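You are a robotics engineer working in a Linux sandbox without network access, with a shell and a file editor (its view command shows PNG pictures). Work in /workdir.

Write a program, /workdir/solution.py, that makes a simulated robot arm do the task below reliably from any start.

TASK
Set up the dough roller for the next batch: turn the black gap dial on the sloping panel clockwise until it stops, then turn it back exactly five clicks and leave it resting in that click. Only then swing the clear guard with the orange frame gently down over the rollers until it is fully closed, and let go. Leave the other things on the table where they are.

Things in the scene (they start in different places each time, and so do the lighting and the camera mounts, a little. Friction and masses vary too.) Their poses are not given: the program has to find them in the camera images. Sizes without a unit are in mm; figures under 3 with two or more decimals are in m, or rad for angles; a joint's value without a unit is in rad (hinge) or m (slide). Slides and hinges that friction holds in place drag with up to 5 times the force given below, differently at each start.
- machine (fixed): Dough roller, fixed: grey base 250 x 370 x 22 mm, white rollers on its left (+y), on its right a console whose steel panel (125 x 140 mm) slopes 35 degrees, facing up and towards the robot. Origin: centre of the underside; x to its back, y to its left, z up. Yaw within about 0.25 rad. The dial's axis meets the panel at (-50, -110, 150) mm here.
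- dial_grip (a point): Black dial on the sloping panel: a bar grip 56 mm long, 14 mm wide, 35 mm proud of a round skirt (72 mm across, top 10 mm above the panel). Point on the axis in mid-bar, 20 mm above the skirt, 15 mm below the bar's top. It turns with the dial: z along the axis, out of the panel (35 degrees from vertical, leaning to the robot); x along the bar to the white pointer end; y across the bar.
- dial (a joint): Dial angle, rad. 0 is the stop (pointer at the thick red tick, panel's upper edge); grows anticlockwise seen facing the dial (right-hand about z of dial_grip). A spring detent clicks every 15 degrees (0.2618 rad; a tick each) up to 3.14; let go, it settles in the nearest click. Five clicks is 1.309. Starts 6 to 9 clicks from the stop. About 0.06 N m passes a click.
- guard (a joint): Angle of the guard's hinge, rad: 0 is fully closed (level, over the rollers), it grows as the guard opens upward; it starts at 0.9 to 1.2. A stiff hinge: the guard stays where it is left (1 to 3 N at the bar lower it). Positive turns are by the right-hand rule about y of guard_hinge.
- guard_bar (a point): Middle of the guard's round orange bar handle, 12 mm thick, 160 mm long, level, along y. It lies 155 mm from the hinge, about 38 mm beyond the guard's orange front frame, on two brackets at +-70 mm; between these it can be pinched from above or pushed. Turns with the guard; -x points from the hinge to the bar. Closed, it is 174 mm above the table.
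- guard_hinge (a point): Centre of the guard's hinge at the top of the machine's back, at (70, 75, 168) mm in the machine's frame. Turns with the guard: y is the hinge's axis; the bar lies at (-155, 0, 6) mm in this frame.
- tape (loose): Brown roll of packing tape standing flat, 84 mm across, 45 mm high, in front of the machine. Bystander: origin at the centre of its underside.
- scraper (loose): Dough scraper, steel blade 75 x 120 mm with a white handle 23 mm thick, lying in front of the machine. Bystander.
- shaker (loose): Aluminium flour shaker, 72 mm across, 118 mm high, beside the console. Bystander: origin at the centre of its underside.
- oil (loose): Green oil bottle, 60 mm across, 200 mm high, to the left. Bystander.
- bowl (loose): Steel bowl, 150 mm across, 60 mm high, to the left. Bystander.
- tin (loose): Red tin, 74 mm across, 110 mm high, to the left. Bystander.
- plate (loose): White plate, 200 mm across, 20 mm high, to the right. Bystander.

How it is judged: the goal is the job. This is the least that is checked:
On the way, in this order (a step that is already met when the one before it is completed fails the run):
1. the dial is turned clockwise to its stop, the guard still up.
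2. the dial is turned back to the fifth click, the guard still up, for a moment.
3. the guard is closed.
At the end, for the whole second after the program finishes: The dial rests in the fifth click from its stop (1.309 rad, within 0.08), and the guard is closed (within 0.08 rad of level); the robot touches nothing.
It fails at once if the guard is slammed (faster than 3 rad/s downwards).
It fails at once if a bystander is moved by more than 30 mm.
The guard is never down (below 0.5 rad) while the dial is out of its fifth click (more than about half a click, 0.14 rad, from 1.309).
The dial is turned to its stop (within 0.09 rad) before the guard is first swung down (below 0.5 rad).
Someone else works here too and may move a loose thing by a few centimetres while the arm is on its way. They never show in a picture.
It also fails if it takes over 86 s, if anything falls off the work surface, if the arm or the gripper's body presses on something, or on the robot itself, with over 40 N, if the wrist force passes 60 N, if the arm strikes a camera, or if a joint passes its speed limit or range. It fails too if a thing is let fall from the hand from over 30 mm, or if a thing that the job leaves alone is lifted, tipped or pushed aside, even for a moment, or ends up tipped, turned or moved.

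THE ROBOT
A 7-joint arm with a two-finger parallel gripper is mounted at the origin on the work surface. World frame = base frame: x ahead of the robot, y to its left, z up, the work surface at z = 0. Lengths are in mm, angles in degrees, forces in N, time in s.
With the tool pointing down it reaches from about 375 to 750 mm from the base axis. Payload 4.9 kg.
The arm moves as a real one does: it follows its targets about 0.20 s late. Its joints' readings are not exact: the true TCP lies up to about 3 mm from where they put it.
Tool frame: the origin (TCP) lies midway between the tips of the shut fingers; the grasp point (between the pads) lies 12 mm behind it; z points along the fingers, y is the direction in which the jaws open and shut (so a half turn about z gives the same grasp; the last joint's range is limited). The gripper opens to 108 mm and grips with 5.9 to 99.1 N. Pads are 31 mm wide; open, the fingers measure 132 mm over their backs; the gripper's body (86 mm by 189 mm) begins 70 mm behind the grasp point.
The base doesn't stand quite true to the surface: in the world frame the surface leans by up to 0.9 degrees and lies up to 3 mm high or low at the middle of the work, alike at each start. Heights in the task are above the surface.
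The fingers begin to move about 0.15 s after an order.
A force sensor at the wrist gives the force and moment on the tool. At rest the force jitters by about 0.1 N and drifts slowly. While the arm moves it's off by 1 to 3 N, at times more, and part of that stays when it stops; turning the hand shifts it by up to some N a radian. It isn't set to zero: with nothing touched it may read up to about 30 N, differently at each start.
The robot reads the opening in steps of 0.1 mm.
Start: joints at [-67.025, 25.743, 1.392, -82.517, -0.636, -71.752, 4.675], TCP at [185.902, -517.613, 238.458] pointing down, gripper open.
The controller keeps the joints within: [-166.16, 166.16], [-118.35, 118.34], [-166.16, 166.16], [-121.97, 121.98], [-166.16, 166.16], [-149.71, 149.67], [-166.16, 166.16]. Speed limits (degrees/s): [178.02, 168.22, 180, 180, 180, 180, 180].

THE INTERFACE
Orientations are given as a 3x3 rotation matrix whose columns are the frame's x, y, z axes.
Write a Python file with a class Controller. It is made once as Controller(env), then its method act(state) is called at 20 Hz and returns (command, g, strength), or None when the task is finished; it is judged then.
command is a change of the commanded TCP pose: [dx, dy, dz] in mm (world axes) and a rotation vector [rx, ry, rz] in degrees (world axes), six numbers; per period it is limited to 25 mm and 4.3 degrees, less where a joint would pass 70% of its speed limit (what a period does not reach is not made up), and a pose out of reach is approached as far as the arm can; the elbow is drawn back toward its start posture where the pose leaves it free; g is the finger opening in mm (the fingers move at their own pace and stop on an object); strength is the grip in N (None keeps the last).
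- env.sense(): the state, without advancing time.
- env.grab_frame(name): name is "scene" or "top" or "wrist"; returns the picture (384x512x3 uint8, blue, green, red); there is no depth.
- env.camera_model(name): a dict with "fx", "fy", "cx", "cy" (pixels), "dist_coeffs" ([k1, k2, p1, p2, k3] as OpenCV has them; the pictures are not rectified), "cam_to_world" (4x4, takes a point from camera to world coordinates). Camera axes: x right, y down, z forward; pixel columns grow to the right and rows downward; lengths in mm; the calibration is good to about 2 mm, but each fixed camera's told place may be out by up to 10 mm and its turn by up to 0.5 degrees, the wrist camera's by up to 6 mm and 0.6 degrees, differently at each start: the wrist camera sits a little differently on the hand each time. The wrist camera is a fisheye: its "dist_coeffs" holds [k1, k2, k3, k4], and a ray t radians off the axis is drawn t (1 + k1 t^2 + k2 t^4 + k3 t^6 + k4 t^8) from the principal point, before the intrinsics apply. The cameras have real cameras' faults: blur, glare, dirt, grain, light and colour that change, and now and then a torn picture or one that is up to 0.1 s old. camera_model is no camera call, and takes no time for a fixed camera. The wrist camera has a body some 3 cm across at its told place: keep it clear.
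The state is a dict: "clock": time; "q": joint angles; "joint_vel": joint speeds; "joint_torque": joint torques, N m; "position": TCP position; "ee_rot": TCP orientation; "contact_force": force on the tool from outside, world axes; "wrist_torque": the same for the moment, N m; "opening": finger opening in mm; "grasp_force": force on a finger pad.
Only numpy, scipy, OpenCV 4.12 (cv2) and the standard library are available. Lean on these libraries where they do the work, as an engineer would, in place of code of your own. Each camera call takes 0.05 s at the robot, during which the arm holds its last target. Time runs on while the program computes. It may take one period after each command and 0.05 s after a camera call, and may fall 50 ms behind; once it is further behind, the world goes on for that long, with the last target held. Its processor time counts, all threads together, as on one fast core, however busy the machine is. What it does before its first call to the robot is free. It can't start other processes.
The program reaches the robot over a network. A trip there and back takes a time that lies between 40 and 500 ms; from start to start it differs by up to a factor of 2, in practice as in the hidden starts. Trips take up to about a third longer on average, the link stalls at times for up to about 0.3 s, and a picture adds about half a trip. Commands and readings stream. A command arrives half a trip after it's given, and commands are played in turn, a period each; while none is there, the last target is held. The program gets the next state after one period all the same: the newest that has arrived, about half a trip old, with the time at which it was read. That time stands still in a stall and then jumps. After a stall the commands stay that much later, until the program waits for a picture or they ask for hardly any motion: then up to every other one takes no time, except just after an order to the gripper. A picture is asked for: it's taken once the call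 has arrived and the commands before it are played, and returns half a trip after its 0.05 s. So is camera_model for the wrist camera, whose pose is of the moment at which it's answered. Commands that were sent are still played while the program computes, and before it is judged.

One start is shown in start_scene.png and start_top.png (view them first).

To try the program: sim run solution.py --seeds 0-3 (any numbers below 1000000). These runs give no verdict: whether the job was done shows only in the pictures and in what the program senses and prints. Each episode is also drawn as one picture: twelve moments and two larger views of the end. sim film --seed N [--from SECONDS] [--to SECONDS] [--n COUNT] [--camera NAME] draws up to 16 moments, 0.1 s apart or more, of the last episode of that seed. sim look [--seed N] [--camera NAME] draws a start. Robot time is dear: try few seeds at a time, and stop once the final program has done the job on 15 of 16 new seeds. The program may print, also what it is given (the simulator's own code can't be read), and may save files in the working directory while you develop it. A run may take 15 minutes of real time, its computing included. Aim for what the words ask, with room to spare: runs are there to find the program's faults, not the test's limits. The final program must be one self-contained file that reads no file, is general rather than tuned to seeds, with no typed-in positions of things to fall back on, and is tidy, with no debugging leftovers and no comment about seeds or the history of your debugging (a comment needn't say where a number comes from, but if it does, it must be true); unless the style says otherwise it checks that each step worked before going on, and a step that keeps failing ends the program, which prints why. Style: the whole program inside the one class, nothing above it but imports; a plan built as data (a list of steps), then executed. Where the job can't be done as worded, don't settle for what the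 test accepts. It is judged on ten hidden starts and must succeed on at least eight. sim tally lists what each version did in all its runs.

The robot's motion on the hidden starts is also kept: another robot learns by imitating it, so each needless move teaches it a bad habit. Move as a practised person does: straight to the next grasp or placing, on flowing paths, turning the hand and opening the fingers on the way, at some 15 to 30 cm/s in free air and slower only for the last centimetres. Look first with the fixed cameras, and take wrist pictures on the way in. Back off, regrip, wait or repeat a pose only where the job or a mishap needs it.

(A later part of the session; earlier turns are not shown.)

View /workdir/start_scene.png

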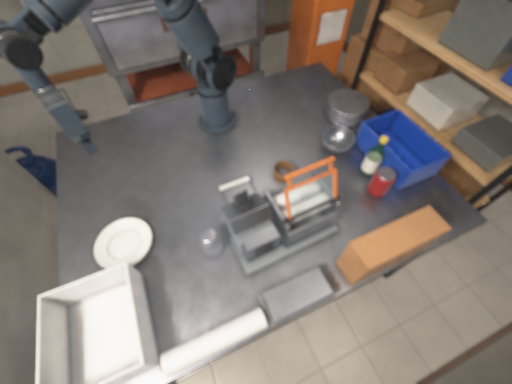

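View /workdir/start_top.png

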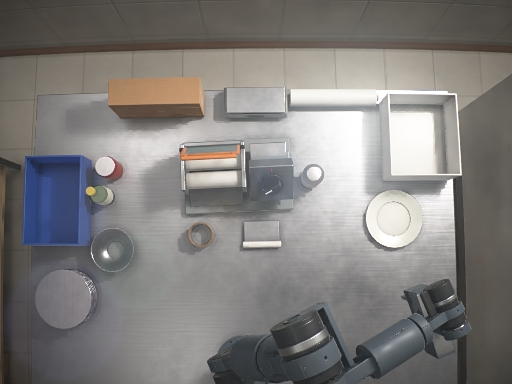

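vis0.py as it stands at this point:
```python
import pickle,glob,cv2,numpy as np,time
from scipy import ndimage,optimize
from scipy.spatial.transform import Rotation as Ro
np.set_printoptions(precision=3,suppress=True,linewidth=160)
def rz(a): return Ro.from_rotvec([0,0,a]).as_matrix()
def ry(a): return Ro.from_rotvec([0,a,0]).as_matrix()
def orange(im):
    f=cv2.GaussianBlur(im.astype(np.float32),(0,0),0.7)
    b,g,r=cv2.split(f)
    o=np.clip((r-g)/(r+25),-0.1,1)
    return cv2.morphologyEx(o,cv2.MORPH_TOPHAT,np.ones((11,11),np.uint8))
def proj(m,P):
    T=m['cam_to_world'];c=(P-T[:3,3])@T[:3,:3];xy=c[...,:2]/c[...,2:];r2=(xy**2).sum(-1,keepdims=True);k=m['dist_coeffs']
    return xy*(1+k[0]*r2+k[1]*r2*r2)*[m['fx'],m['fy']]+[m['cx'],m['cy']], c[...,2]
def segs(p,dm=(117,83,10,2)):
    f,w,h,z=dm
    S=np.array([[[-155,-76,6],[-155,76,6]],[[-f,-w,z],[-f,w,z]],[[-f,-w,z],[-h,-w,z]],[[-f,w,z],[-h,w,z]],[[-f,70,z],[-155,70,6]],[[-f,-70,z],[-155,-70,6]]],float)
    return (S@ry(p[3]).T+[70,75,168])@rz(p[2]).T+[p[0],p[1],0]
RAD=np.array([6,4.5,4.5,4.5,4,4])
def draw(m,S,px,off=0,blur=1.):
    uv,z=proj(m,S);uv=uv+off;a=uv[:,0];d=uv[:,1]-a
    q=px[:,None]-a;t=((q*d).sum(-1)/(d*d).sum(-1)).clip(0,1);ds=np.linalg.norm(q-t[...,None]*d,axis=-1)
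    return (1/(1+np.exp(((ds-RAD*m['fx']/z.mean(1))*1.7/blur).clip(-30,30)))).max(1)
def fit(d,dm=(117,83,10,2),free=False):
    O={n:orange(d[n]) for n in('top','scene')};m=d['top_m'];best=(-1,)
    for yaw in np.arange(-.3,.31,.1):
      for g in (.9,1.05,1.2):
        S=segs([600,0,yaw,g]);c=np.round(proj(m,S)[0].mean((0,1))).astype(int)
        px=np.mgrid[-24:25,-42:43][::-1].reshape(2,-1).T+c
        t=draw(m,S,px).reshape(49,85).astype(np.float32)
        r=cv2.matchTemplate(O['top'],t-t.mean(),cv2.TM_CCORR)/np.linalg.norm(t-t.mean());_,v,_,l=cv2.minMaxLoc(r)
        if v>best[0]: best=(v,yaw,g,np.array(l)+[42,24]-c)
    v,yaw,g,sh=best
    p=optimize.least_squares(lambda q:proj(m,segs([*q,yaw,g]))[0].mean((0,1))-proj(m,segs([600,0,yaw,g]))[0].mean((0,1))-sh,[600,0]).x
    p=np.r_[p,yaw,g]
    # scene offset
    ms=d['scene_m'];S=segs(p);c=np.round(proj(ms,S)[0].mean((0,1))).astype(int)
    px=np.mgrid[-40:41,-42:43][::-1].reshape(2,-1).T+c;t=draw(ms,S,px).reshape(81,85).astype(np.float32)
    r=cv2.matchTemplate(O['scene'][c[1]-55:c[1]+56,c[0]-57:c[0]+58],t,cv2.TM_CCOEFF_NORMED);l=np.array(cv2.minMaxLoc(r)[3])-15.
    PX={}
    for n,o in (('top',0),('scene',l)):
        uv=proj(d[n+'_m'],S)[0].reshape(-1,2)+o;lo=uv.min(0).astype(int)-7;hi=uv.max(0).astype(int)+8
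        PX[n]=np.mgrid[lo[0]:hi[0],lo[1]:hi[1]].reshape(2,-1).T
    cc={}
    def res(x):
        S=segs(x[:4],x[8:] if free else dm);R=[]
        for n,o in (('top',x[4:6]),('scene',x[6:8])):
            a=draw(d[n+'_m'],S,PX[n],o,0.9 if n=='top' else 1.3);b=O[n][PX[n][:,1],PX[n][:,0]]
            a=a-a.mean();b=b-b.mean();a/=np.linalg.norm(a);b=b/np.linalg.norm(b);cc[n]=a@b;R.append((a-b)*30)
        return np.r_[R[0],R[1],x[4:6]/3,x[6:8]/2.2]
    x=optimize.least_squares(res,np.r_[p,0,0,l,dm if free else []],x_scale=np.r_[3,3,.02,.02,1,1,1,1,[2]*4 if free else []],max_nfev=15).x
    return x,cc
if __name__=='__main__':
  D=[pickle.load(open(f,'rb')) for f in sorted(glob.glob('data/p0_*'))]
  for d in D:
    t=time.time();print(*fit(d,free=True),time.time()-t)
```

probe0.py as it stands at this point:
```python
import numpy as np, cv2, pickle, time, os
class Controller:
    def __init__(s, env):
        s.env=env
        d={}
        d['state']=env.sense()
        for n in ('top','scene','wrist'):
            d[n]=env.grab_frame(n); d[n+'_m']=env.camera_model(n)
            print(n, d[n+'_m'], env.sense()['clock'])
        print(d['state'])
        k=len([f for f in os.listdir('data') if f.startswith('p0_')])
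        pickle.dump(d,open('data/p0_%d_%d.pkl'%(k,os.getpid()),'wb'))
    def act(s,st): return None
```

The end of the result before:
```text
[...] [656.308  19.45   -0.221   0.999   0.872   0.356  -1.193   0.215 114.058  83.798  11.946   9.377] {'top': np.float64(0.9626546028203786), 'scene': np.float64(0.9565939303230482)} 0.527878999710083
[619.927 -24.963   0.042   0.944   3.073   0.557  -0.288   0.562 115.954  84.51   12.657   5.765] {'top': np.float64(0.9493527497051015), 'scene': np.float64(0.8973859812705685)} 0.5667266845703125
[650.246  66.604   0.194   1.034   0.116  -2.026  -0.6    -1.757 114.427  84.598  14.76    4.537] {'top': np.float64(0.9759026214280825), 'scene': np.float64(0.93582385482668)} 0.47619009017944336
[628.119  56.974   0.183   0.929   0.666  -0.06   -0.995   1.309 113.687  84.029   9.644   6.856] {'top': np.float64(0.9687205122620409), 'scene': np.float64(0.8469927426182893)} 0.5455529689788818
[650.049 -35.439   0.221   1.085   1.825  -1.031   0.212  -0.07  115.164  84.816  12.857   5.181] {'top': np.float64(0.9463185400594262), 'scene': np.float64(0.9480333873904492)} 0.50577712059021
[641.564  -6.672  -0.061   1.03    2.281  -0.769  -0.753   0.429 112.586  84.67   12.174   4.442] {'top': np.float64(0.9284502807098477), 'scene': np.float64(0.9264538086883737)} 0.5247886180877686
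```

```bash
cd /workdir; sed -i 's/dm=(117,83,10,2)/dm=(114,84,12,5.5)/' vis0.py; python3 - <<'E'
src=open('vis0.py').read().split("if __name__")[0]
open('probe1.py','w').write(src+'''
import os
class Controller:
    def __init__(s, env):
        s.env=env;s.d=d={}
        for n in ('top','scene'):
            d[n]=env.grab_frame(n); d[n+'_m']=env.camera_model(n)
        s.p=fit(d)[0][:4];d['p']=s.p;print(s.p)
        s.st=env.sense();s.P=s.st['position'].copy();s.R=s.st['ee_rot'].copy();s.log=[];d['log']=s.log;d['w']=[];s.gen=s.run()
    def move(s,P,R,T,g):
        P0,R0=s.P,s.R;rv=Ro.from_matrix(R@R0.T).as_rotvec();n=int(T*20)
        for i in range(1,n+1):
            u=i/n;u=u*u*(3-2*u);Pn=P0+(P-P0)*u;Rn=Ro.from_rotvec(rv*u).as_matrix()@R0
            c=np.r_[Pn-s.P,np.degrees(Ro.from_matrix(Rn@s.R.T).as_rotvec())];s.P,s.R=Pn,Rn
            yield c,g,20
    def shot(s,g):
        for i in range(6): yield np.zeros(6),g,20
        im=s.env.grab_frame('wrist');m=s.env.camera_model('wrist');s.d['w'].append((im,m,s.env.sense()))
    def run(s):
        p=s.p;M=rz(p[2]);Pn=M@ry(-np.radians(35));n=Pn[:,2];c=M@[-50,-110,150]+[p[0],p[1],0]+30*n
        H=lambda a:Pn@rz(np.radians(a))@np.diag([1,-1,-1])
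        yield from s.move(c+70*n,H(-60),3.5,44)
        yield from s.shot(44)
        yield from s.move(c+70*n,H(-120),1.5,44)
        yield from s.move(c+70*n,H(0),2.5,44)
        yield from s.shot(44)
        yield from s.move(c+70*n,H(110),2.5,44)
        yield from s.shot(44)
        yield from s.move(c+35*n,H(110),1,44)
        yield from s.shot(44)
        pickle.dump(s.d,open('data/p1_%d.pkl'%(p[0]*100),'wb'))
    def act(s,st):
        s.st=st;s.log.append((st,s.P,s.R));return next(s.gen,None)
''')
E
sim run probe1.py --seeds 0-3; python3 -c "
import pickle,glob,cv2,numpy as np
D=[pickle.load(open(f,'rb')) for f in sorted(glob.glob('data/p1_*'))]
cv2.imwrite('z.png',cv2.vconcat([cv2.hconcat([w[0] for w in d['w']]) for d in D]))
for d in D:
  print(d['p'])
  for w in d['w']: print(w[2]['q'].round(1),w[2]['position'].round(1))
"
```

View /workdir/z.png

```text
seed 0: ran (15.64 s, 0.21 s of it while the program computed)
  peaks (forces smoothed over 0.04 s; joint_speed as a share of its limit): {'wrist_N': 0.86, 'joint_speed': 0.52}
  printed:
    [659.71   67.633  -0.232   1.147]
seed 1: ran (15.97 s, 0.19 s of it while the program computed)
  peaks (forces smoothed over 0.04 s; joint_speed as a share of its limit): {'wrist_N': 0.35, 'joint_speed': 0.38}
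  printed:
    [643.719  15.978   0.066   0.917]
seed 2: ran (16.01 s, 0.27 s of it while the program computed)
  peaks (forces smoothed over 0.04 s; joint_speed as a share of its limit): {'wrist_N': 0.38, 'joint_speed': 0.37}
  printed:
    [648.841  63.149   0.193   1.052]
seed 3: ran (16.82 s, 0.3 s of it while the program computed)
  peaks (forces smoothed over 0.04 s; joint_speed as a share of its limit): {'wrist_N': 0.31, 'joint_speed': 0.38}
  printed:
    [620.769 -27.969   0.041   0.952]
seed 0 drawn, picture: /workdir/pics/film_12_0.png
seed 1 drawn, picture: /workdir/pics/film_12_1.png
seed 2 drawn, picture: /workdir/pics/film_12_2.png
seed 3 drawn, picture: /workdir/pics/film_12_3.png
4 run
[ 6.20768977e+02 -2.79685967e+01  4.05890066e-02  9.51816938e-01]
[ -24.8    6.6    5.3 -118.    28.6  -25.2   15.2] [ 518.  -142.6  232.4]
[ -23.9    6.8    4.2 -117.7   29.1  -25.4  -45.3] [ 518.1 -142.3  232.4]
[ -26.3    6.3    6.9 -118.2   28.3  -25.3 -154.5] [ 518.1 -142.5  232.4]
[ -25.4   10.9    7.4 -117.9   30.6  -20.9 -156.7] [ 538.1 -141.6  203.8]
[6.43718604e+02 1.59778125e+01 6.64418795e-02 9.16549460e-01]
[ -18.2    7.7    6.1 -117.4   22.3  -22.6   25.6] [ 544.  -101.3  232.4]
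[ -18.4    7.7    6.2 -117.4   22.5  -22.6  -34.6] [ 544.  -101.   232.4]
[ -20.3    7.3    8.3 -117.8   21.7  -22.6 -143.9] [ 544.  -101.   232.3]
[ -16.8   12.4    5.5 -116.6   24.8  -18.7 -146.9] [564.2 -99.9 204. ]
[6.48841439e+02 6.31492738e+01 1.92556642e-01 1.05187136e+00]
[ -18.2    9.4    8.6 -114.7   25.4  -25.    18.8] [564.7 -65.9 232.5]
[ -18.7    9.3    9.2 -114.8   25.4  -25.   -41.3] [564.6 -65.4 232.4]
[ -21.2    8.9   12.1 -115.3   24.3  -24.9 -150.2] [564.6 -65.4 232.3]
[ -17.5   13.8    9.4 -114.2   26.5  -21.  -152.3] [584.4 -61.8 204. ]
[ 6.59709882e+02  6.76330321e+01 -2.32195574e-01  1.14739265e+00]
[  41.2   14.7  -33.5 -120.5  -21.2  -15.8  103.1] [529.9 -15.3 232.5]
[  39.4   13.9  -31.3 -121.2  -24.2  -15.8   45.7] [529.9 -14.9 232.4]
[  38.6   13.6  -30.5 -121.3  -24.7  -16.   -64. ] [529.9 -14.9 232.3]
[  35.7   19.3  -30.3 -120.3  -17.9  -10.7  -70.4] [549.6 -19.5 203.9]
```

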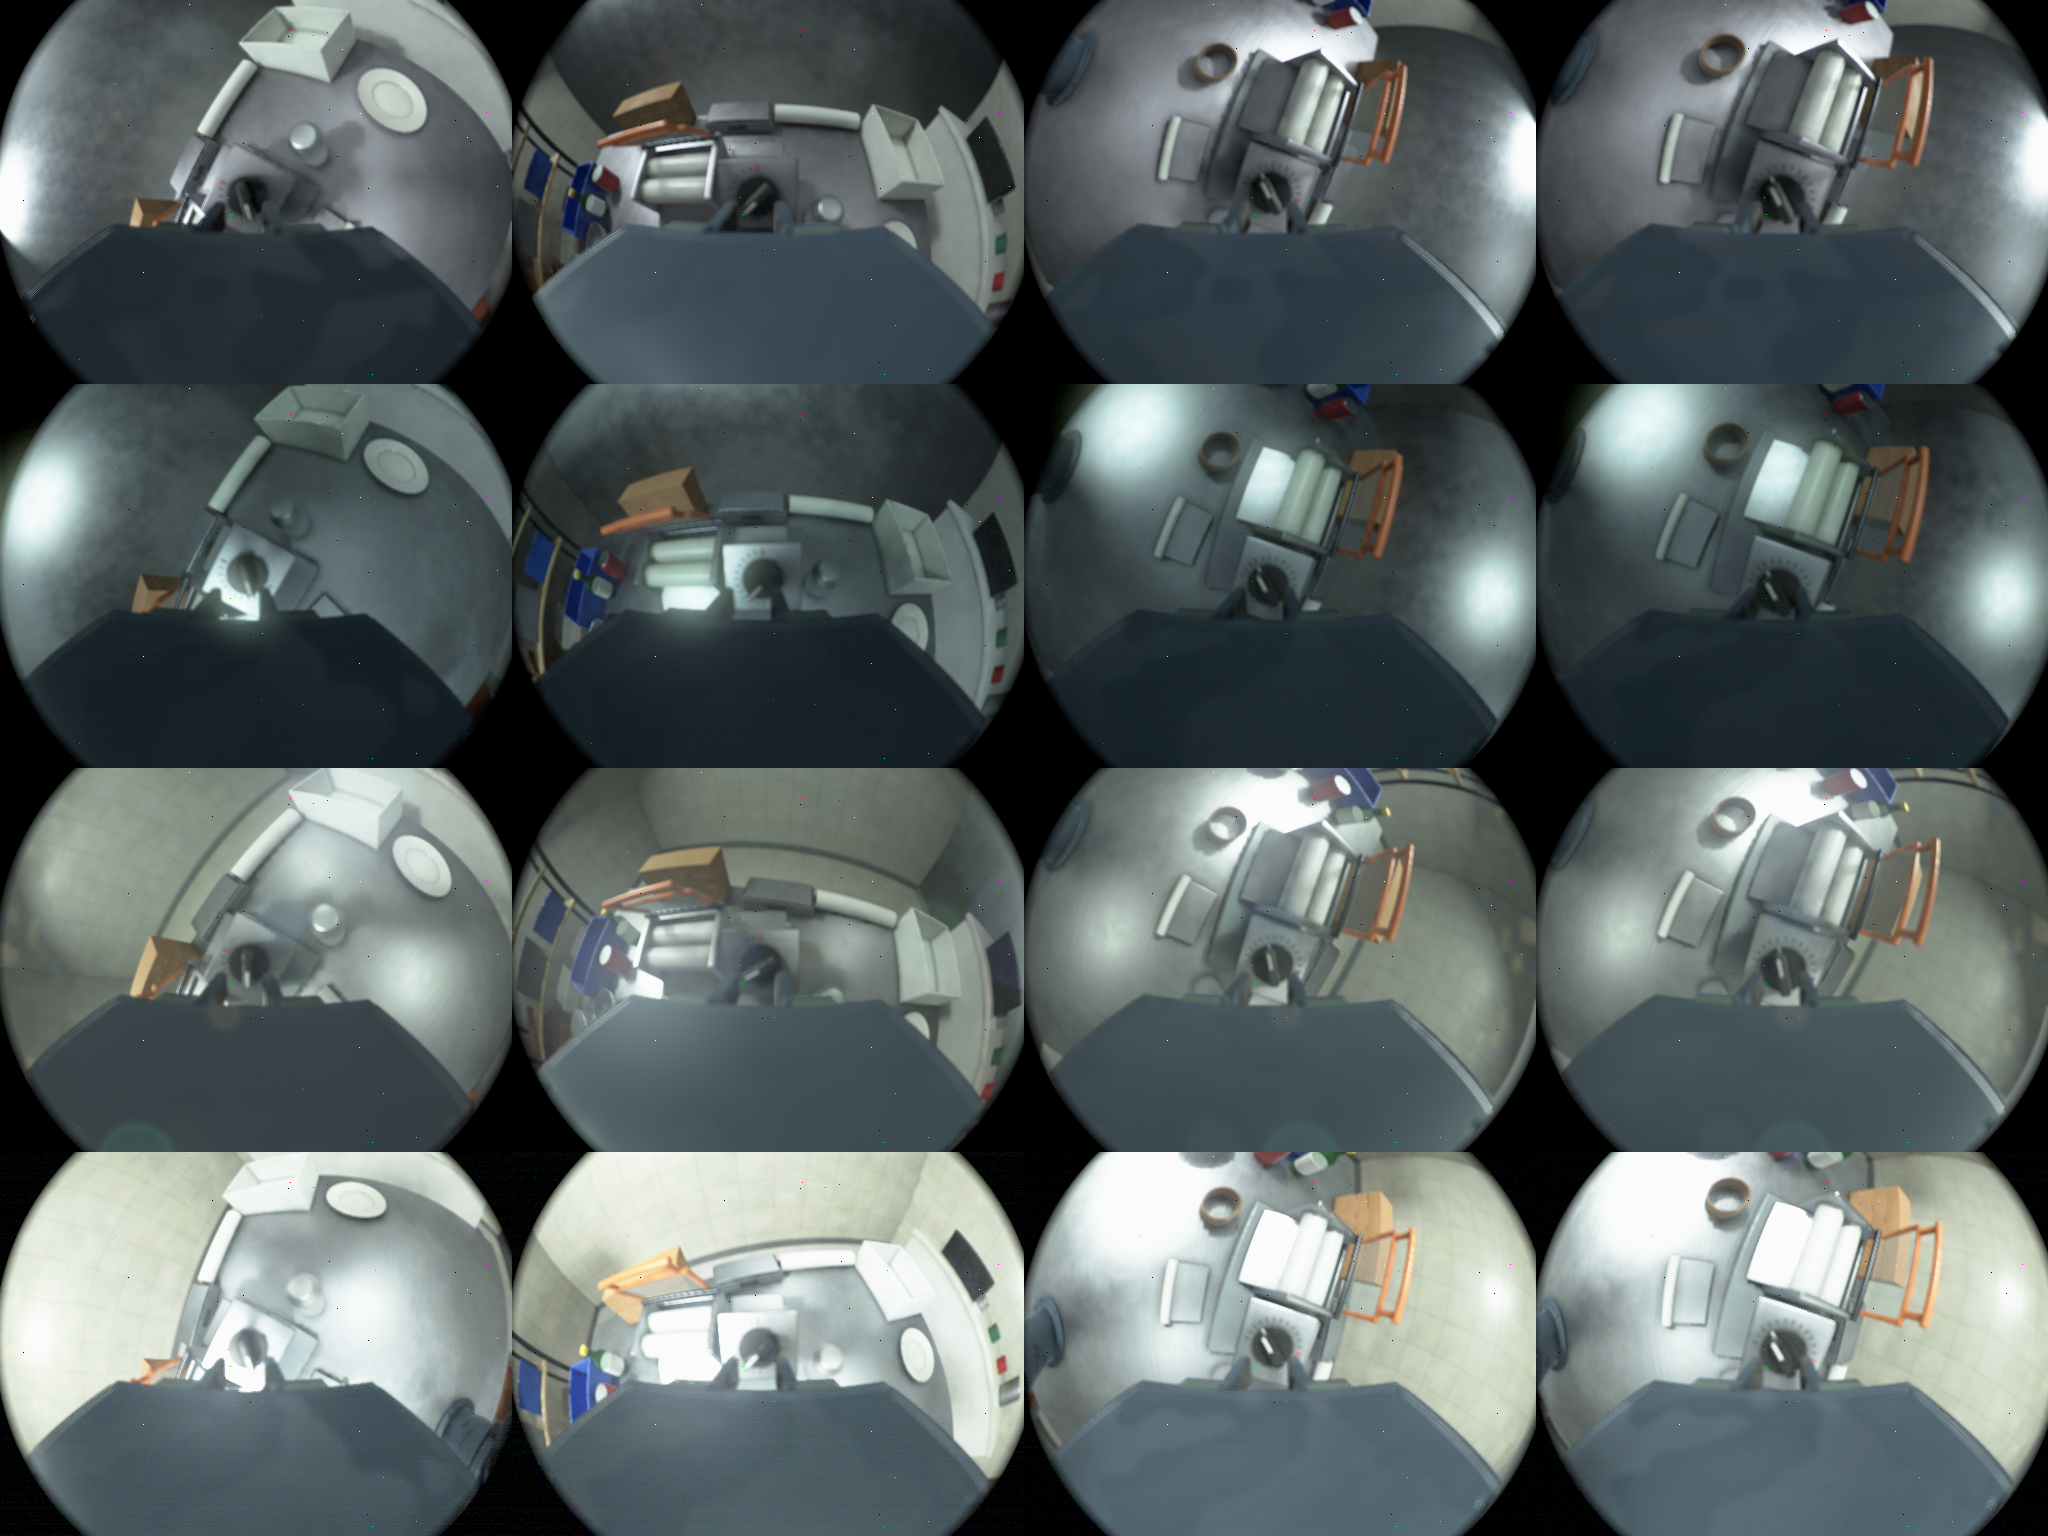

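```bash
cd /workdir; cat > kin.py <<'E'
from vis0 import *
D=[pickle.load(open(f,'rb')) for f in sorted(glob.glob('data/p1_*'))]
L=[l[0] for d in D for l in d['log'][::5]]
Q=np.radians([s['q'] for s in L]);P=np.array([s['position'] for s in L]);R=np.array([s['ee_rot'] for s in L])
import itertools
def fk(Q,sg,off):
    Rm=np.tile(np.eye(3),(len(Q),1,1));Rs=[]
    for i in range(7):
        ax=np.array([0,0,1.]) if i%2==0 else np.array([0,1.,0])
        Rs.append(Rm);Rm=Rm@Ro.from_rotvec(np.outer(Q[:,i]*sg[i],ax)).as_matrix()
    Rs.append(Rm);return Rs
out=[]
for sg in itertools.product([1,-1],repeat=7):
    Rs=fk(Q,sg,0);E=Ro.from_matrix(Rs[-1].transpose(0,2,1)@R);m=E.mean();out.append(((E*m.inv()).magnitude().mean(),sg,m.as_matrix()))
out.sort(key=lambda o:o[0]);print(out[:3])
sg=out[0][1];Rs=fk(Q,sg,0)
A=np.concatenate(Rs,2).reshape(-1,24)
for idx in ([2,11,17,23],[2,11,12,17,18,23,9],[2,11,17,23,3,4,9,10,12,15,16,18,21,22]):
  x=np.linalg.lstsq(A[:,idx],P.ravel(),rcond=None)[0];print(idx,x,np.std(A[:,idx]@x-P.ravel()))
E
python3 kin.py
```

View /workdir/pics/film_12_0.png

```text
[(np.float64(1.6803935830024913e-16), (1, 1, 1, -1, 1, -1, 1), array([[-1., -0., -0.],
       [ 0., -1.,  0.],
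       [-0., -0.,  1.]])), (np.float64(0.3535922082426993), (1, -1, 1, -1, 1, -1, 1), array([[-0.984,  0.001,  0.176],
       [-0.009, -0.999, -0.05 ],
       [ 0.175, -0.051,  0.983]])), (np.float64(0.3912074436069005), (1, 1, -1, -1, 1, -1, 1), array([[-0.998,  0.021, -0.052],
       [-0.022, -1.   ,  0.018],
       [-0.051,  0.019,  0.999]]))]
[2, 11, 17, 23] [413.756 297.567 428.878 278.114] 19.722443030328144
[2, 11, 12, 17, 18, 23, 9] [582.957 234.118 106.248 435.576 -59.506 321.606  -4.092] 17.145769855686165
[2, 11, 17, 23, 3, 4, 9, 10, 12, 15, 16, 18, 21, 22] [293.03 460.12 364.9  353.97   0.    83.28   0.   -72.56   0.     0.   -50.44   0.    -0.    -0.  ] 3.5816049275841733e-13
```

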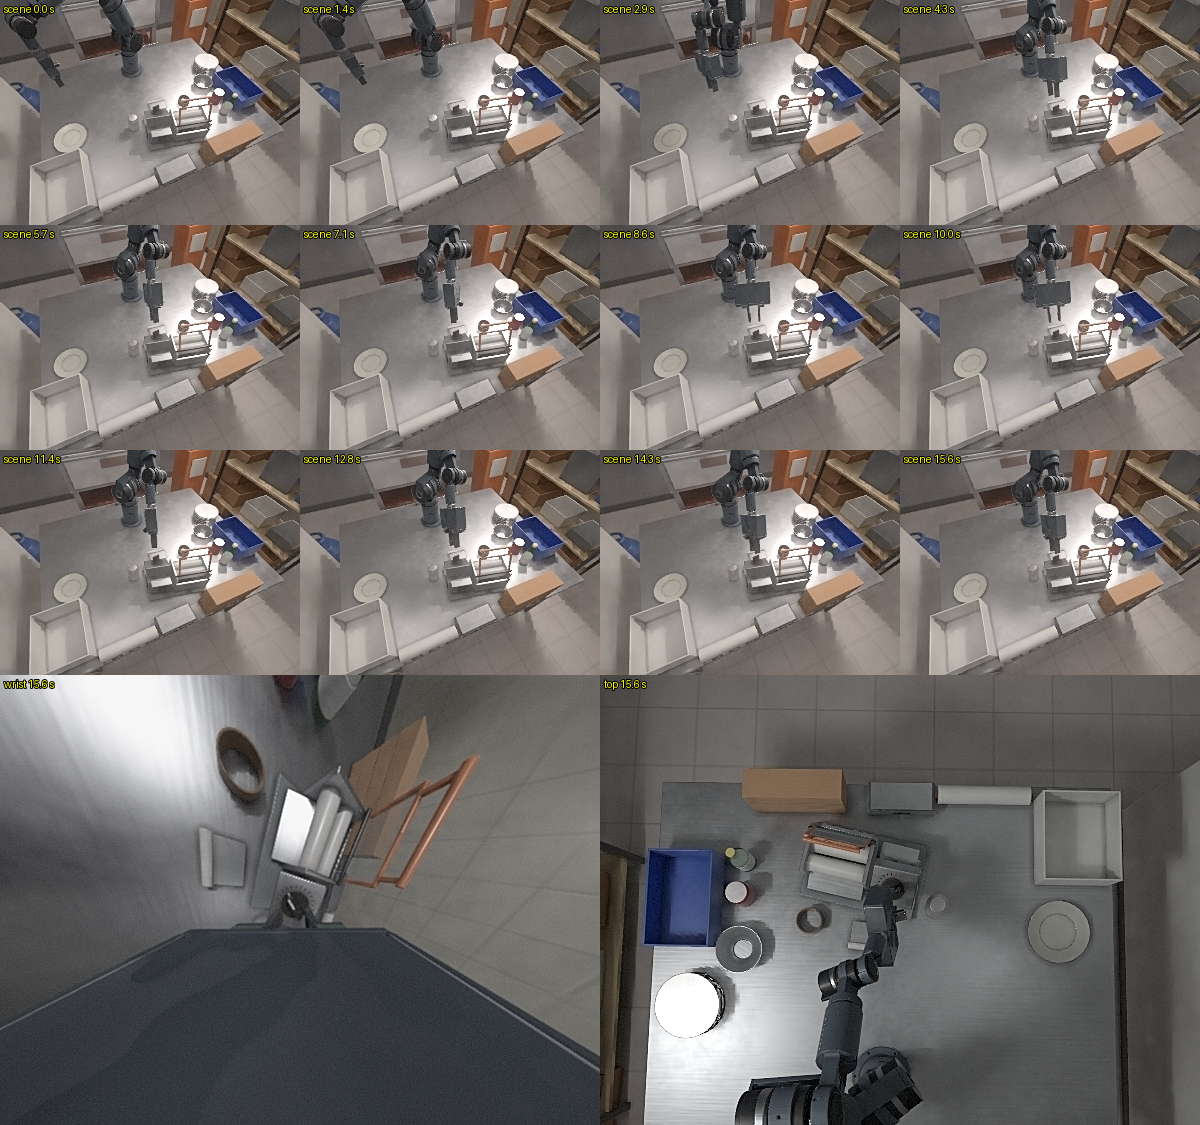

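```bash
cd /workdir; cat > kin2.py <<'E'
from vis0 import *
AX=np.array([[0,0,1],[0,1,0],[0,0,1],[0,-1,0],[0,0,1],[0,-1,0],[0,0,1.]])
LK=np.array([[0,83.28,293.03],[0,0,0],[0,-72.56,460.12],[0,0,0],[0,-50.44,364.9],[0,0,0],[0,0,353.97]])
LIM=np.radians([166.16,118.34,166.16,121.97,166.16,149.67,166.16])
def fk(q):
    R=np.eye(3);p=np.zeros(3);O=[];Z=[]
    for a,l,x in zip(AX,LK,q):
        O.append(p);Z.append(R@a);R=R@cv2.Rodrigues(a*x)[0];p=p+R@l
    Z=np.array(Z);return p,R@np.diag([-1,-1,1]),np.r_[np.cross(Z,p-np.array(O)).T/1000,Z.T]
def step(q,P,R,q0,k,W=np.ones(7)):
    for it in range(2):
        p,r,J=fk(q);e=np.r_[(P-p)/1000,cv2.Rodrigues(R@r.T)[0].ravel()]
        Jp=J.T@np.linalg.inv(J@J.T+1e-6*np.eye(6));dq=Jp@e
        if it==0: dq+=(np.eye(7)-Jp@J)@(k*W*(q0-q))
        q=q+dq
    return q
if __name__=='__main__':
  D=[pickle.load(open(f,'rb')) for f in sorted(glob.glob('data/p1_*'))]
  for d in D:
    L=d['log'];print(d['p'])
    for i in range(0,len(L),15):
        q=np.radians(L[i][0]['q']);J=fk(q)[2];nv=np.linalg.svd(J)[2][-1];nv*=np.sign(nv[2]);j=min(i+3,len(L)-1)
        print(i,L[i][0]['q'].round(1),nv.round(2),(nv@(L[j][0]['q']-L[i][0]['q'])/3).round(3),(nv@(L[0][0]['q']-L[i][0]['q'])).round(1))
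E
python3 kin2.py
```

```text
[620.769 -27.969   0.041   0.952]
0 [-67.   25.8   1.4 -82.5  -0.6 -71.8   4.7] [-0.48 -0.15  0.73 -0.18 -0.33  0.02  0.28] -0.0 0.0
15 [-66.3  24.7   1.5 -84.1   0.2 -70.7   4.9] [-0.49 -0.15  0.73 -0.18 -0.32  0.02  0.27] -0.011 0.0
30 [-60.7  17.3   2.5 -94.9   6.7 -63.3   6.3] [-0.56 -0.14  0.73 -0.17 -0.24  0.04  0.23] -0.09 0.5
45 [ -50.2    9.     4.9 -107.6   16.2  -50.8    9.3] [-0.63 -0.13  0.72 -0.15 -0.15  0.05  0.15] -0.219 2.8
60 [ -36.8    5.4    7.6 -116.    24.2  -35.3   13.5] [-0.65 -0.13  0.72 -0.15 -0.1   0.04  0.12] -0.427 7.7
75 [ -26.9    6.2    7.1 -118.3   28.   -25.7   15.6] [-0.63 -0.12  0.71 -0.15 -0.16  0.06  0.17] -0.938 13.5
90 [ -23.1    6.9    3.4 -117.5   29.1  -25.4   21.4] [-0.62 -0.13  0.7  -0.15 -0.19  0.07  0.19] -0.226 17.6
105 [ -16.8    8.3   -3.7 -116.    31.2  -26.2   59.9] [-0.6  -0.14  0.69 -0.15 -0.25  0.08  0.22] -0.006 18.0
120 [ -15.7    8.6   -4.9 -115.6   31.7  -26.4   67.2] [-0.6  -0.14  0.69 -0.15 -0.26  0.08  0.23] -0.01 17.6
135 [ -20.5    7.5    0.5 -116.8   30.   -25.8   29. ] [-0.61 -0.13  0.7  -0.15 -0.22  0.07  0.21] -0.186 19.8
150 [ -24.7    6.7    5.1 -117.8   28.9  -25.4  -21.4] [-0.63 -0.13  0.7  -0.15 -0.18  0.07  0.19] -0.269 23.3
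165 [ -23.9    6.8    4.1 -117.7   29.1  -25.4  -45.3] [-0.62 -0.13  0.7  -0.15 -0.19  0.07  0.19] -0.012 29.2
180 [ -23.7    6.9    4.  -117.6   29.2  -25.5  -57.4] [-0.62 -0.13  0.7  -0.15 -0.19  0.07  0.19] -0.221 31.8
195 [ -25.8    6.5    6.4 -118.1   28.7  -25.4  -98.4] [-0.63 -0.13  0.71 -0.15 -0.17  0.06  0.18] -0.356 35.2
210 [ -27.1    6.3    7.8 -118.3   28.2  -25.3 -140.5] [-0.63 -0.12  0.71 -0.15 -0.16  0.06  0.17] -0.368 39.8
225 [ -26.3    6.4    6.9 -118.2   28.3  -25.3 -154.6] [-0.63 -0.13  0.71 -0.15 -0.17  0.06  0.18] -0.08 44.0
240 [ -25.6   10.     7.3 -118.    30.1  -21.8 -156.2] [-0.57 -0.12  0.68 -0.16 -0.28  0.1   0.28] -0.027 61.9
[643.719  15.978   0.066   0.917]
0 [-67.   25.8   1.4 -82.5  -0.6 -71.8   4.7] [-0.48 -0.15  0.73 -0.18 -0.33  0.02  0.28] -0.0 0.0
15 [-65.9  24.1   1.5 -85.    0.6 -70.3   5. ] [-0.5  -0.15  0.73 -0.18 -0.31  0.03  0.27] -0.015 0.0
30 [-59.1  16.2   2.7 -96.5   7.2 -62.4   7.3] [-0.57 -0.14  0.73 -0.16 -0.23  0.04  0.22] -0.101 0.7
45 [ -46.5    7.9    5.6 -109.2   15.9  -49.2   12.5] [-0.64 -0.13  0.72 -0.15 -0.13  0.04  0.14] -0.285 3.8
60 [ -31.1    5.4    8.7 -116.5   21.2  -32.8   20.5] [-0.65 -0.12  0.71 -0.15 -0.11  0.04  0.13] -0.463 9.3
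75 [ -20.     7.3    7.7 -117.8   21.8  -22.8   25.9] [-0.61 -0.12  0.69 -0.16 -0.22  0.06  0.23] -0.843 13.5
90 [ -15.8    8.2    3.3 -116.8   23.3  -22.9   33.7] [-0.6  -0.13  0.68 -0.16 -0.26  0.07  0.25] -0.19 17.0
105 [  -8.6    9.8   -4.9 -114.8   26.7  -23.9   70.7] [-0.57 -0.14  0.67 -0.16 -0.32  0.09  0.29] -0.007 15.7
120 [  -8.    10.1   -5.7 -114.6   27.1  -24.    74.4] [-0.56 -0.14  0.66 -0.16 -0.32  0.09  0.29] -0.011 15.3
135 [ -14.2    8.6    1.5 -116.3   24.   -23.1   35. ] [-0.59 -0.13  0.68 -0.16 -0.27  0.07  0.26] -0.163 18.7
150 [ -19.3    7.5    7.3 -117.6   22.1  -22.6  -13.4] [-0.61 -0.12  0.69 -0.16 -0.23  0.07  0.24] -0.362 23.4
165 [ -18.3    7.7    6.2 -117.4   22.5  -22.6  -34.6] [-0.6  -0.12  0.69 -0.16 -0.24  0.07  0.24] -0.048 30.0
180 [ -18.4    7.7    6.2 -117.3   22.6  -22.7  -48.5] [-0.6  -0.12  0.69 -0.16 -0.24  0.07  0.24] -0.344 33.4
195 [ -21.2    7.2    9.4 -118.    21.6  -22.5  -90.8] [-0.61 -0.12  0.7  -0.16 -0.22  0.06  0.23] -0.469 38.0
210 [ -22.7    6.9   11.  -118.4   21.   -22.4 -133.1] [-0.62 -0.12  0.7  -0.16 -0.21  0.06  0.22] -0.432 44.4
225 [ -20.1    7.4    8.1 -117.7   21.9  -22.6 -144. ] [-0.61 -0.12  0.69 -0.16 -0.23  0.07  0.23] -0.251 52.5
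240 [ -17.8   11.6    6.5 -117.    23.9  -19.2 -146. ] [-0.53 -0.11  0.64 -0.17 -0.37  0.1   0.36] -0.198 73.9
[648.841  63.149   0.193   1.052]
0 [-67.   25.8   1.4 -82.5  -0.6 -71.8   4.7] [-0.48 -0.15  0.73 -0.18 -0.33  0.02  0.28] 0.0 0.0
15 [-65.8  24.    1.6 -85.2   0.7 -70.3   4.9] [-0.5  -0.15  0.73 -0.18 -0.31  0.03  0.27] -0.019 0.0
30 [-58.1  15.4   3.3 -97.5   7.8 -62.4   6.5] [-0.57 -0.14  0.73 -0.16 -0.22  0.04  0.21] -0.122 0.9
45 [ -44.8    7.7    7.  -109.4   17.   -49.5   10.7] [-0.64 -0.13  0.72 -0.15 -0.12  0.04  0.13] -0.285 4.2
60 [ -29.8    6.5   10.6 -114.9   23.   -34.2   16.4] [-0.64 -0.12  0.72 -0.15 -0.13  0.05  0.14] -0.405 9.4
75 [ -19.7    9.1   10.2 -115.    24.8  -25.2   19.2] [-0.6  -0.12  0.69 -0.16 -0.24  0.08  0.24] -0.81 13.8
90 [ -15.4   10.     5.4 -113.9   26.6  -25.5   27.7] [-0.58 -0.12  0.69 -0.16 -0.27  0.09  0.26] -0.166 17.6
105 [  -8.4   11.6   -2.9 -111.9   30.1  -26.7   64.4] [-0.56 -0.14  0.67 -0.16 -0.32  0.1   0.28] 0.003 17.1
120 [  -8.1   11.8   -3.3 -111.8   30.3  -26.8   66.9] [-0.56 -0.14  0.67 -0.16 -0.32  0.1   0.28] 0.004 16.8
135 [ -14.4   10.3    4.2 -113.6   27.1  -25.7   27. ] [-0.58 -0.13  0.68 -0.16 -0.28  0.09  0.26] -0.188 19.3
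150 [ -19.6    9.2   10.3 -115.    25.   -25.   -20.5] [-0.59 -0.12  0.69 -0.16 -0.24  0.08  0.25] -0.376 23.5
165 [ -18.7    9.3    9.1 -114.8   25.4  -25.1  -41.3] [-0.59 -0.12  0.69 -0.16 -0.25  0.08  0.25] -0.064 30.2
180 [ -18.8    9.4    9.3 -114.7   25.5  -25.1  -56.6] [-0.59 -0.12  0.69 -0.16 -0.25  0.08  0.25] -0.329 33.9
195 [ -21.9    8.8   12.9 -115.5   24.2  -24.8  -99.1] [-0.6  -0.11  0.7  -0.16 -0.23  0.08  0.24] -0.419 38.7
210 [ -23.6    8.5   14.9 -115.9   23.5  -24.6 -139.6] [-0.6  -0.11  0.7  -0.16 -0.22  0.08  0.23] -0.449 45.1
225 [ -20.9    9.    11.8 -115.3   24.4  -24.9 -150.3] [-0.6  -0.11  0.7  -0.16 -0.24  0.08  0.24] -0.278 53.0
240 [ -18.4   13.    10.2 -114.6   25.8  -21.5 -151.7] [-0.52 -0.11  0.65 -0.17 -0.36  0.11  0.35] -0.149 72.6
[659.71   67.633  -0.232   1.147]
0 [-67.   25.8   1.4 -82.5  -0.6 -71.8   4.7] [-0.48 -0.15  0.73 -0.18 -0.33  0.02  0.28] 0.0 0.0
15 [-65.5  23.6   1.3 -85.7   0.6 -69.8   5.8] [-0.5  -0.15  0.73 -0.18 -0.31  0.02  0.27] -0.017 0.0
30 [ -55.2   12.6    1.2 -101.6    6.8  -59.1   13.9] [-0.6  -0.14  0.72 -0.16 -0.19  0.03  0.19] -0.106 1.6
45 [ -35.4    1.2    4.8 -118.1    8.8  -41.9   35.9] [-0.69 -0.13  0.7  -0.13 -0.01  0.01  0.03] -1.487 10.6
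60 [  19.     6.   -21.2 -121.7   -9.   -23.4   78.7] [-0.62 -0.16  0.65 -0.14 -0.3  -0.    0.24] -1.392 39.7
75 [  40.4   14.1  -32.7 -120.8  -21.5  -16.   103. ] [-0.37 -0.16  0.42 -0.13 -0.61 -0.02  0.52] -0.291 -15.0
90 [  43.4   15.7  -36.  -119.7  -17.1  -15.8  109.7] [-0.31 -0.16  0.38 -0.12 -0.64 -0.    0.55] -0.09 -26.2
105 [  49.4   19.6  -43.9 -116.7   -1.3  -16.4  135.9] [-0.2  -0.16  0.3  -0.12 -0.68  0.05  0.61] -0.002 -51.1
120 [  49.6   19.8  -44.2 -116.6   -0.5  -16.5  137. ] [-0.2  -0.16  0.3  -0.12 -0.68  0.05  0.61] -0.034 -51.6
135 [  43.9   16.   -36.5 -119.5  -16.1  -15.9  108. ] [-0.31 -0.16  0.37 -0.12 -0.64  0.    0.56] -0.406 -26.2
150 [  39.1   13.8  -31.1 -121.2  -24.6  -15.8   66.3] [-0.39 -0.16  0.44 -0.13 -0.6  -0.02  0.5 ] -1.186 5.2
165 [  39.4   13.9  -31.4 -121.2  -24.2  -15.8   45.6] [-0.39 -0.16  0.44 -0.13 -0.6  -0.02  0.51] -0.049 15.3
180 [  39.1   13.8  -31.1 -121.2  -24.5  -15.8   30.3] [-0.39 -0.16  0.44 -0.13 -0.6  -0.02  0.5 ] -0.97 23.1
195 [  38.2   13.5  -30.1 -121.4  -25.6  -15.9  -12.8] [-0.41 -0.16  0.45 -0.13 -0.58 -0.03  0.49] -1.695 45.6
210 [  37.9   13.4  -29.8 -121.5  -25.7  -16.   -54.4] [-0.41 -0.16  0.46 -0.13 -0.58 -0.03  0.49] -0.795 66.3
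225 [  38.6   13.6  -30.6 -121.3  -24.5  -16.   -64.2] [-0.4  -0.16  0.45 -0.13 -0.59 -0.02  0.5 ] -0.207 71.1
240 [  35.6   18.2  -29.7 -120.8  -20.7  -11.4  -67.9] [-0.25 -0.12  0.29 -0.12 -0.68  0.02  0.6 ] -0.385 58.6
```

```bash
cd /workdir; cat > kin3.py <<'E'
from kin2 import *
def ik(P,R,q3,q=None):
    q=np.radians([-15,15,q3,-115,15,-20,-20.]) if q is None else q.copy();q[2]=np.radians(q3)
    for it in range(60):
        p,r,J=fk(q);e=np.r_[(P-p)/1000,cv2.Rodrigues(R@r.T)[0].ravel()];J[:,2]=0
        dq=J.T@np.linalg.solve(J@J.T+1e-4*np.eye(6),e);q=q+dq*min(1,.2/(abs(dq).max()+1e-9))
    return np.degrees(q),np.linalg.norm(e)
for mx in (620,640,660):
 for my in (-35,65):
  for yaw in (-.25,-.12,0,.12,.25):
    M=rz(yaw);Pn=M@ry(-np.radians(35));n=Pn[:,2];c=M@[-50,-110,150]+[mx,my,0]+20*n
    R=Pn@np.diag([1,-1,-1]);print(mx,my,yaw,*[ik(c,R,q3)[0][[0,3,4,5,6]].round() for q3 in (5,-30,30)])
E
python3 kin3.py
cat > probe0.py <<'E'
import numpy as np, pickle, os
class Controller:
    def __init__(s, env):
        d={}
        for n in ('top','scene'):
            d[n]=env.grab_frame(n); d[n+'_m']=env.camera_model(n)
        pickle.dump(d,open('data/p0_x%d.pkl'%(d['top_m']['cam_to_world'][0,3]*1000),'wb'))
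    def act(s,st): return None
E
sim run probe0.py --seeds 8-27 | tail -3;  python3 - <<'E'
from vis0 import *
for f in sorted(glob.glob('data/p0_x*')): print(*fit(pickle.load(open(f,'rb'))))
E
```

```text
620 -35 -0.25 [ -23. -133. -122.    1.  119.] [  16. -116.   43.  -11.  -34.] [ -45. -138. -125.   -5.  121.]
620 -35 -0.12 [ -16. -123.   12.   -7.  -17.] [   9. -112.   58.  -20.  -60.] [ -42. -136.  -66.   -1.   58.]
620 -35 0 [ -22. -117.   35.  -15.  -49.] [   3. -109.   63.  -27.  -73.] [ -41. -125.    8.   -9.  -21.]
620 -35 0.12 [ -26. -112.   41.  -22.  -63.] [  -1. -105.   65.  -35.  -82.] [ -45. -119.   23.  -16.  -45.]
620 -35 0.25 [ -28. -107.   43.  -29.  -73.] [  -5. -100.   65.  -42.  -88.] [ -47. -114.   27.  -22.  -57.]
620 65 -0.25 [  -4. -136. -105.  -10.  117.] [  32. -128.  -53.   -2.   74.] [ -25. -141. -101.  -15.  114.]
620 65 -0.12 [ -15. -131. -149.    1.  146.] [  28. -117.   36.   -9.  -24.] [ -33. -139. -117.   -7.  117.]
620 65 0 [  -5. -128.  -14.   -3.   13.] [  20. -113.   55.  -17.  -54.] [ -40. -134. -150.    2.  138.]
620 65 0.12 [ -11. -119.   30.  -12.  -40.] [  14. -110.   62.  -25.  -69.] [ -30. -128.   -7.   -6.   -3.]
620 65 0.25 [ -15. -113.   40.  -20.  -60.] [   9. -105.   64.  -33.  -80.] [ -34. -120.   20.  -14.  -40.]
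640 -35 -0.25 [ -23. -130. -134.    1.  130.] [  16. -114.   42.  -12.  -32.] [ -42. -136. -111.   -7.  110.]
640 -35 -0.12 [ -15. -121.    7.   -7.  -11.] [   9. -110.   57.  -20.  -58.] [ -49. -132. -140.    2.  126.]
640 -35 0 [ -21. -115.   31.  -15.  -44.] [   4. -106.   62.  -28.  -71.] [ -40. -124.   -1.   -9.  -12.]
640 -35 0.12 [ -24. -110.   39.  -22.  -60.] [  -0. -102.   64.  -35.  -79.] [ -43. -117.   17.  -15.  -39.]
640 -35 0.25 [ -27. -104.   41.  -29.  -70.] [ -4. -97.  64. -43. -86.] [ -45. -111.   23.  -22.  -53.]
640 65 -0.25 [  -3. -133. -100.  -10.  112.] [  33. -124.  -35.   -2.   57.] [ -24. -138.  -97.  -16.  110.]
640 65 -0.12 [ -15. -129. -149.    1.  146.] [  27. -114.   37.  -11.  -25.] [ -31. -137. -108.   -9.  109.]
640 65 0 [  -5. -124.  -13.   -4.   11.] [  20. -110.   54.  -18.  -52.] [ -37. -134. -121.   -2.  111.]
640 65 0.12 [ -10. -116.   27.  -13.  -37.] [  14. -107.   61.  -26.  -67.] [ -30. -126.  -16.   -6.    5.]
640 65 0.25 [ -15. -111.   37.  -20.  -57.] [   9. -102.   64.  -34.  -78.] [ -33. -118.   14.  -14.  -34.]
660 -35 -0.25 [ -23. -127. -138.    1.  135.] [  16. -111.   42.  -14.  -31.] [ -39. -134. -101.   -9.  101.]
660 -35 -0.12 [ -15. -119.    3.   -8.   -7.] [   9. -107.   56.  -21.  -55.] [ -43. -131.  -95.   -3.   85.]
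660 -35 0 [ -19. -112.   28.  -15.  -40.] [   4. -103.   61.  -28.  -68.] [ -39. -122.   -9.   -9.   -4.]
660 -35 0.12 [ -23. -107.   36.  -22.  -56.] [ -0. -99.  63. -36. -77.] [ -42. -115.   12.  -15.  -33.]
660 -35 0.25 [ -26. -102.   39.  -29.  -67.] [ -4. -94.  64. -43. -84.] [ -44. -109.   19.  -22.  -49.]
660 65 -0.25 [  -3. -131.  -93.  -11.  106.] [  33. -118.   -4.   -6.   28.] [ -23. -135.  -93.  -17.  107.]
660 65 -0.12 [ -11. -129. -114.   -2.  114.] [  26. -111.   38.  -12.  -25.] [ -29. -134. -100.  -10.  101.]
660 65 0 [  -5. -121.  -12.   -6.   11.] [  19. -107.   54.  -19.  -50.] [ -33. -132.  -98.   -4.   90.]
660 65 0.12 [ -10. -113.   24.  -13.  -34.] [  14. -104.   60.  -27.  -65.] [ -30. -124.  -22.   -7.   11.]
660 65 0.25 [ -14. -108.   35.  -21.  -54.] [  9. -99.  63. -34. -75.] [ -32. -116.    9.  -14.  -29.]
seed 27: ran (1.92 s)
  peaks (forces smoothed over 0.04 s; joint_speed as a share of its limit): {'wrist_N': 0.02, 'joint_speed': 0.0}
20 run
[664.469  76.373  -0.064   1.104   3.138   2.882   1.556   2.482] {'top': np.float64(0.9695783549532464), 'scene': np.float64(0.9456342011975014)}
[617.175  46.397   0.239   0.952   0.04    0.81    0.539  -1.343] {'top': np.float64(0.9599005916365101), 'scene': np.float64(0.9142812806629863)}
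[615.851 -26.84   -0.153   1.154  -0.781   0.963  -1.304   3.457] {'top': np.float64(0.9804633670794908), 'scene': np.float64(0.958276357361705)}
[646.2   -50.087  -0.238   1.016  -0.28    4.324  -1.356   0.413] {'top': np.float64(0.9712293210537807), 'scene': np.float64(0.9352615779149144)}
[668.643 -20.278  -0.188   0.959   0.864   1.503  -0.181   0.93 ] {'top': np.float64(0.9512605686794947), 'scene': np.float64(0.7977044314681809)}
[629.228  -0.767   0.013   1.123   0.319   1.566   1.149  -0.258] {'top': np.float64(0.97672199545492), 'scene': np.float64(0.9498898535122596)}
[638.209  76.29    0.138   0.905   0.929   1.911  -0.044   2.32 ] {'top': np.float64(0.9587967209635985), 'scene': np.float64(0.9392196614594073)}
[664.159 -14.338  -0.094   1.159   1.756   1.881   0.107  -1.196] {'top': np.float64(0.9691907312495731), 'scene': np.float64(0.8388916120308353)}
[653.72  -27.443   0.007   1.038  -0.009   2.06   -0.378   4.122] {'top': np.float64(0.9644011516385053), 'scene': np.float64(0.7899791560720117)}
[671.908 -18.966   0.091   0.902  -1.38    0.232  -2.292   2.638] {'top': np.float64(0.9580959233292217), 'scene': np.float64(0.9461095015972276)}
[666.082   7.34   -0.114   1.142   0.816  -0.525   0.682  -0.634] {'top': np.float64(0.9759860781178076), 'scene': np.float64(0.9433055796388591)}
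[608.653  14.096  -0.238   1.025   0.411   1.099  -2.252   3.009] {'top': np.float64(0.97201737448162), 'scene': np.float64(0.9601892375146907)}
[664.681 -26.927  -0.071   0.9     2.802  -5.492  -2.693   1.583] {'top': np.float64(0.9286910694955908), 'scene': np.float64(0.8216848314599746)}
[633.471 -21.492   0.102   1.116  -0.231   1.78    0.262   2.68 ] {'top': np.float64(0.9253955602011055), 'scene': np.float64(0.9358920667828758)}
[652.182 -40.054   0.164   0.929  -1.78   -2.669  -1.75   -1.125] {'top': np.float64(0.9671181389390127), 'scene': np.float64(0.9607427400734394)}
[632.91   -8.159  -0.074   1.211  -1.172  -5.379  -2.287   1.703] {'top': np.float64(0.9791791566576145), 'scene': np.float64(0.9279625316968342)}
[633.472  32.776  -0.248   0.961  -3.099  -1.365  -2.059  -3.042] {'top': np.float64(0.9607551735028769), 'scene': np.float64(0.9391888474004592)}
[636.921  24.761   0.23    0.94   -1.946   0.085   0.445  -1.368] {'top': np.float64(0.9560527461573765), 'scene': np.float64(0.9038615181877483)}
[665.026  36.566   0.118   0.932  -0.984   0.481  -0.514   0.699] {'top': np.float64(0.9444805026748141), 'scene': np.float64(0.9520660300849202)}
[631.23   45.42    0.04    1.016   1.604   0.382  -1.859   1.711] {'top': np.float64(0.6464474128309352), 'scene': np.float64(0.9345458980758151)}
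```

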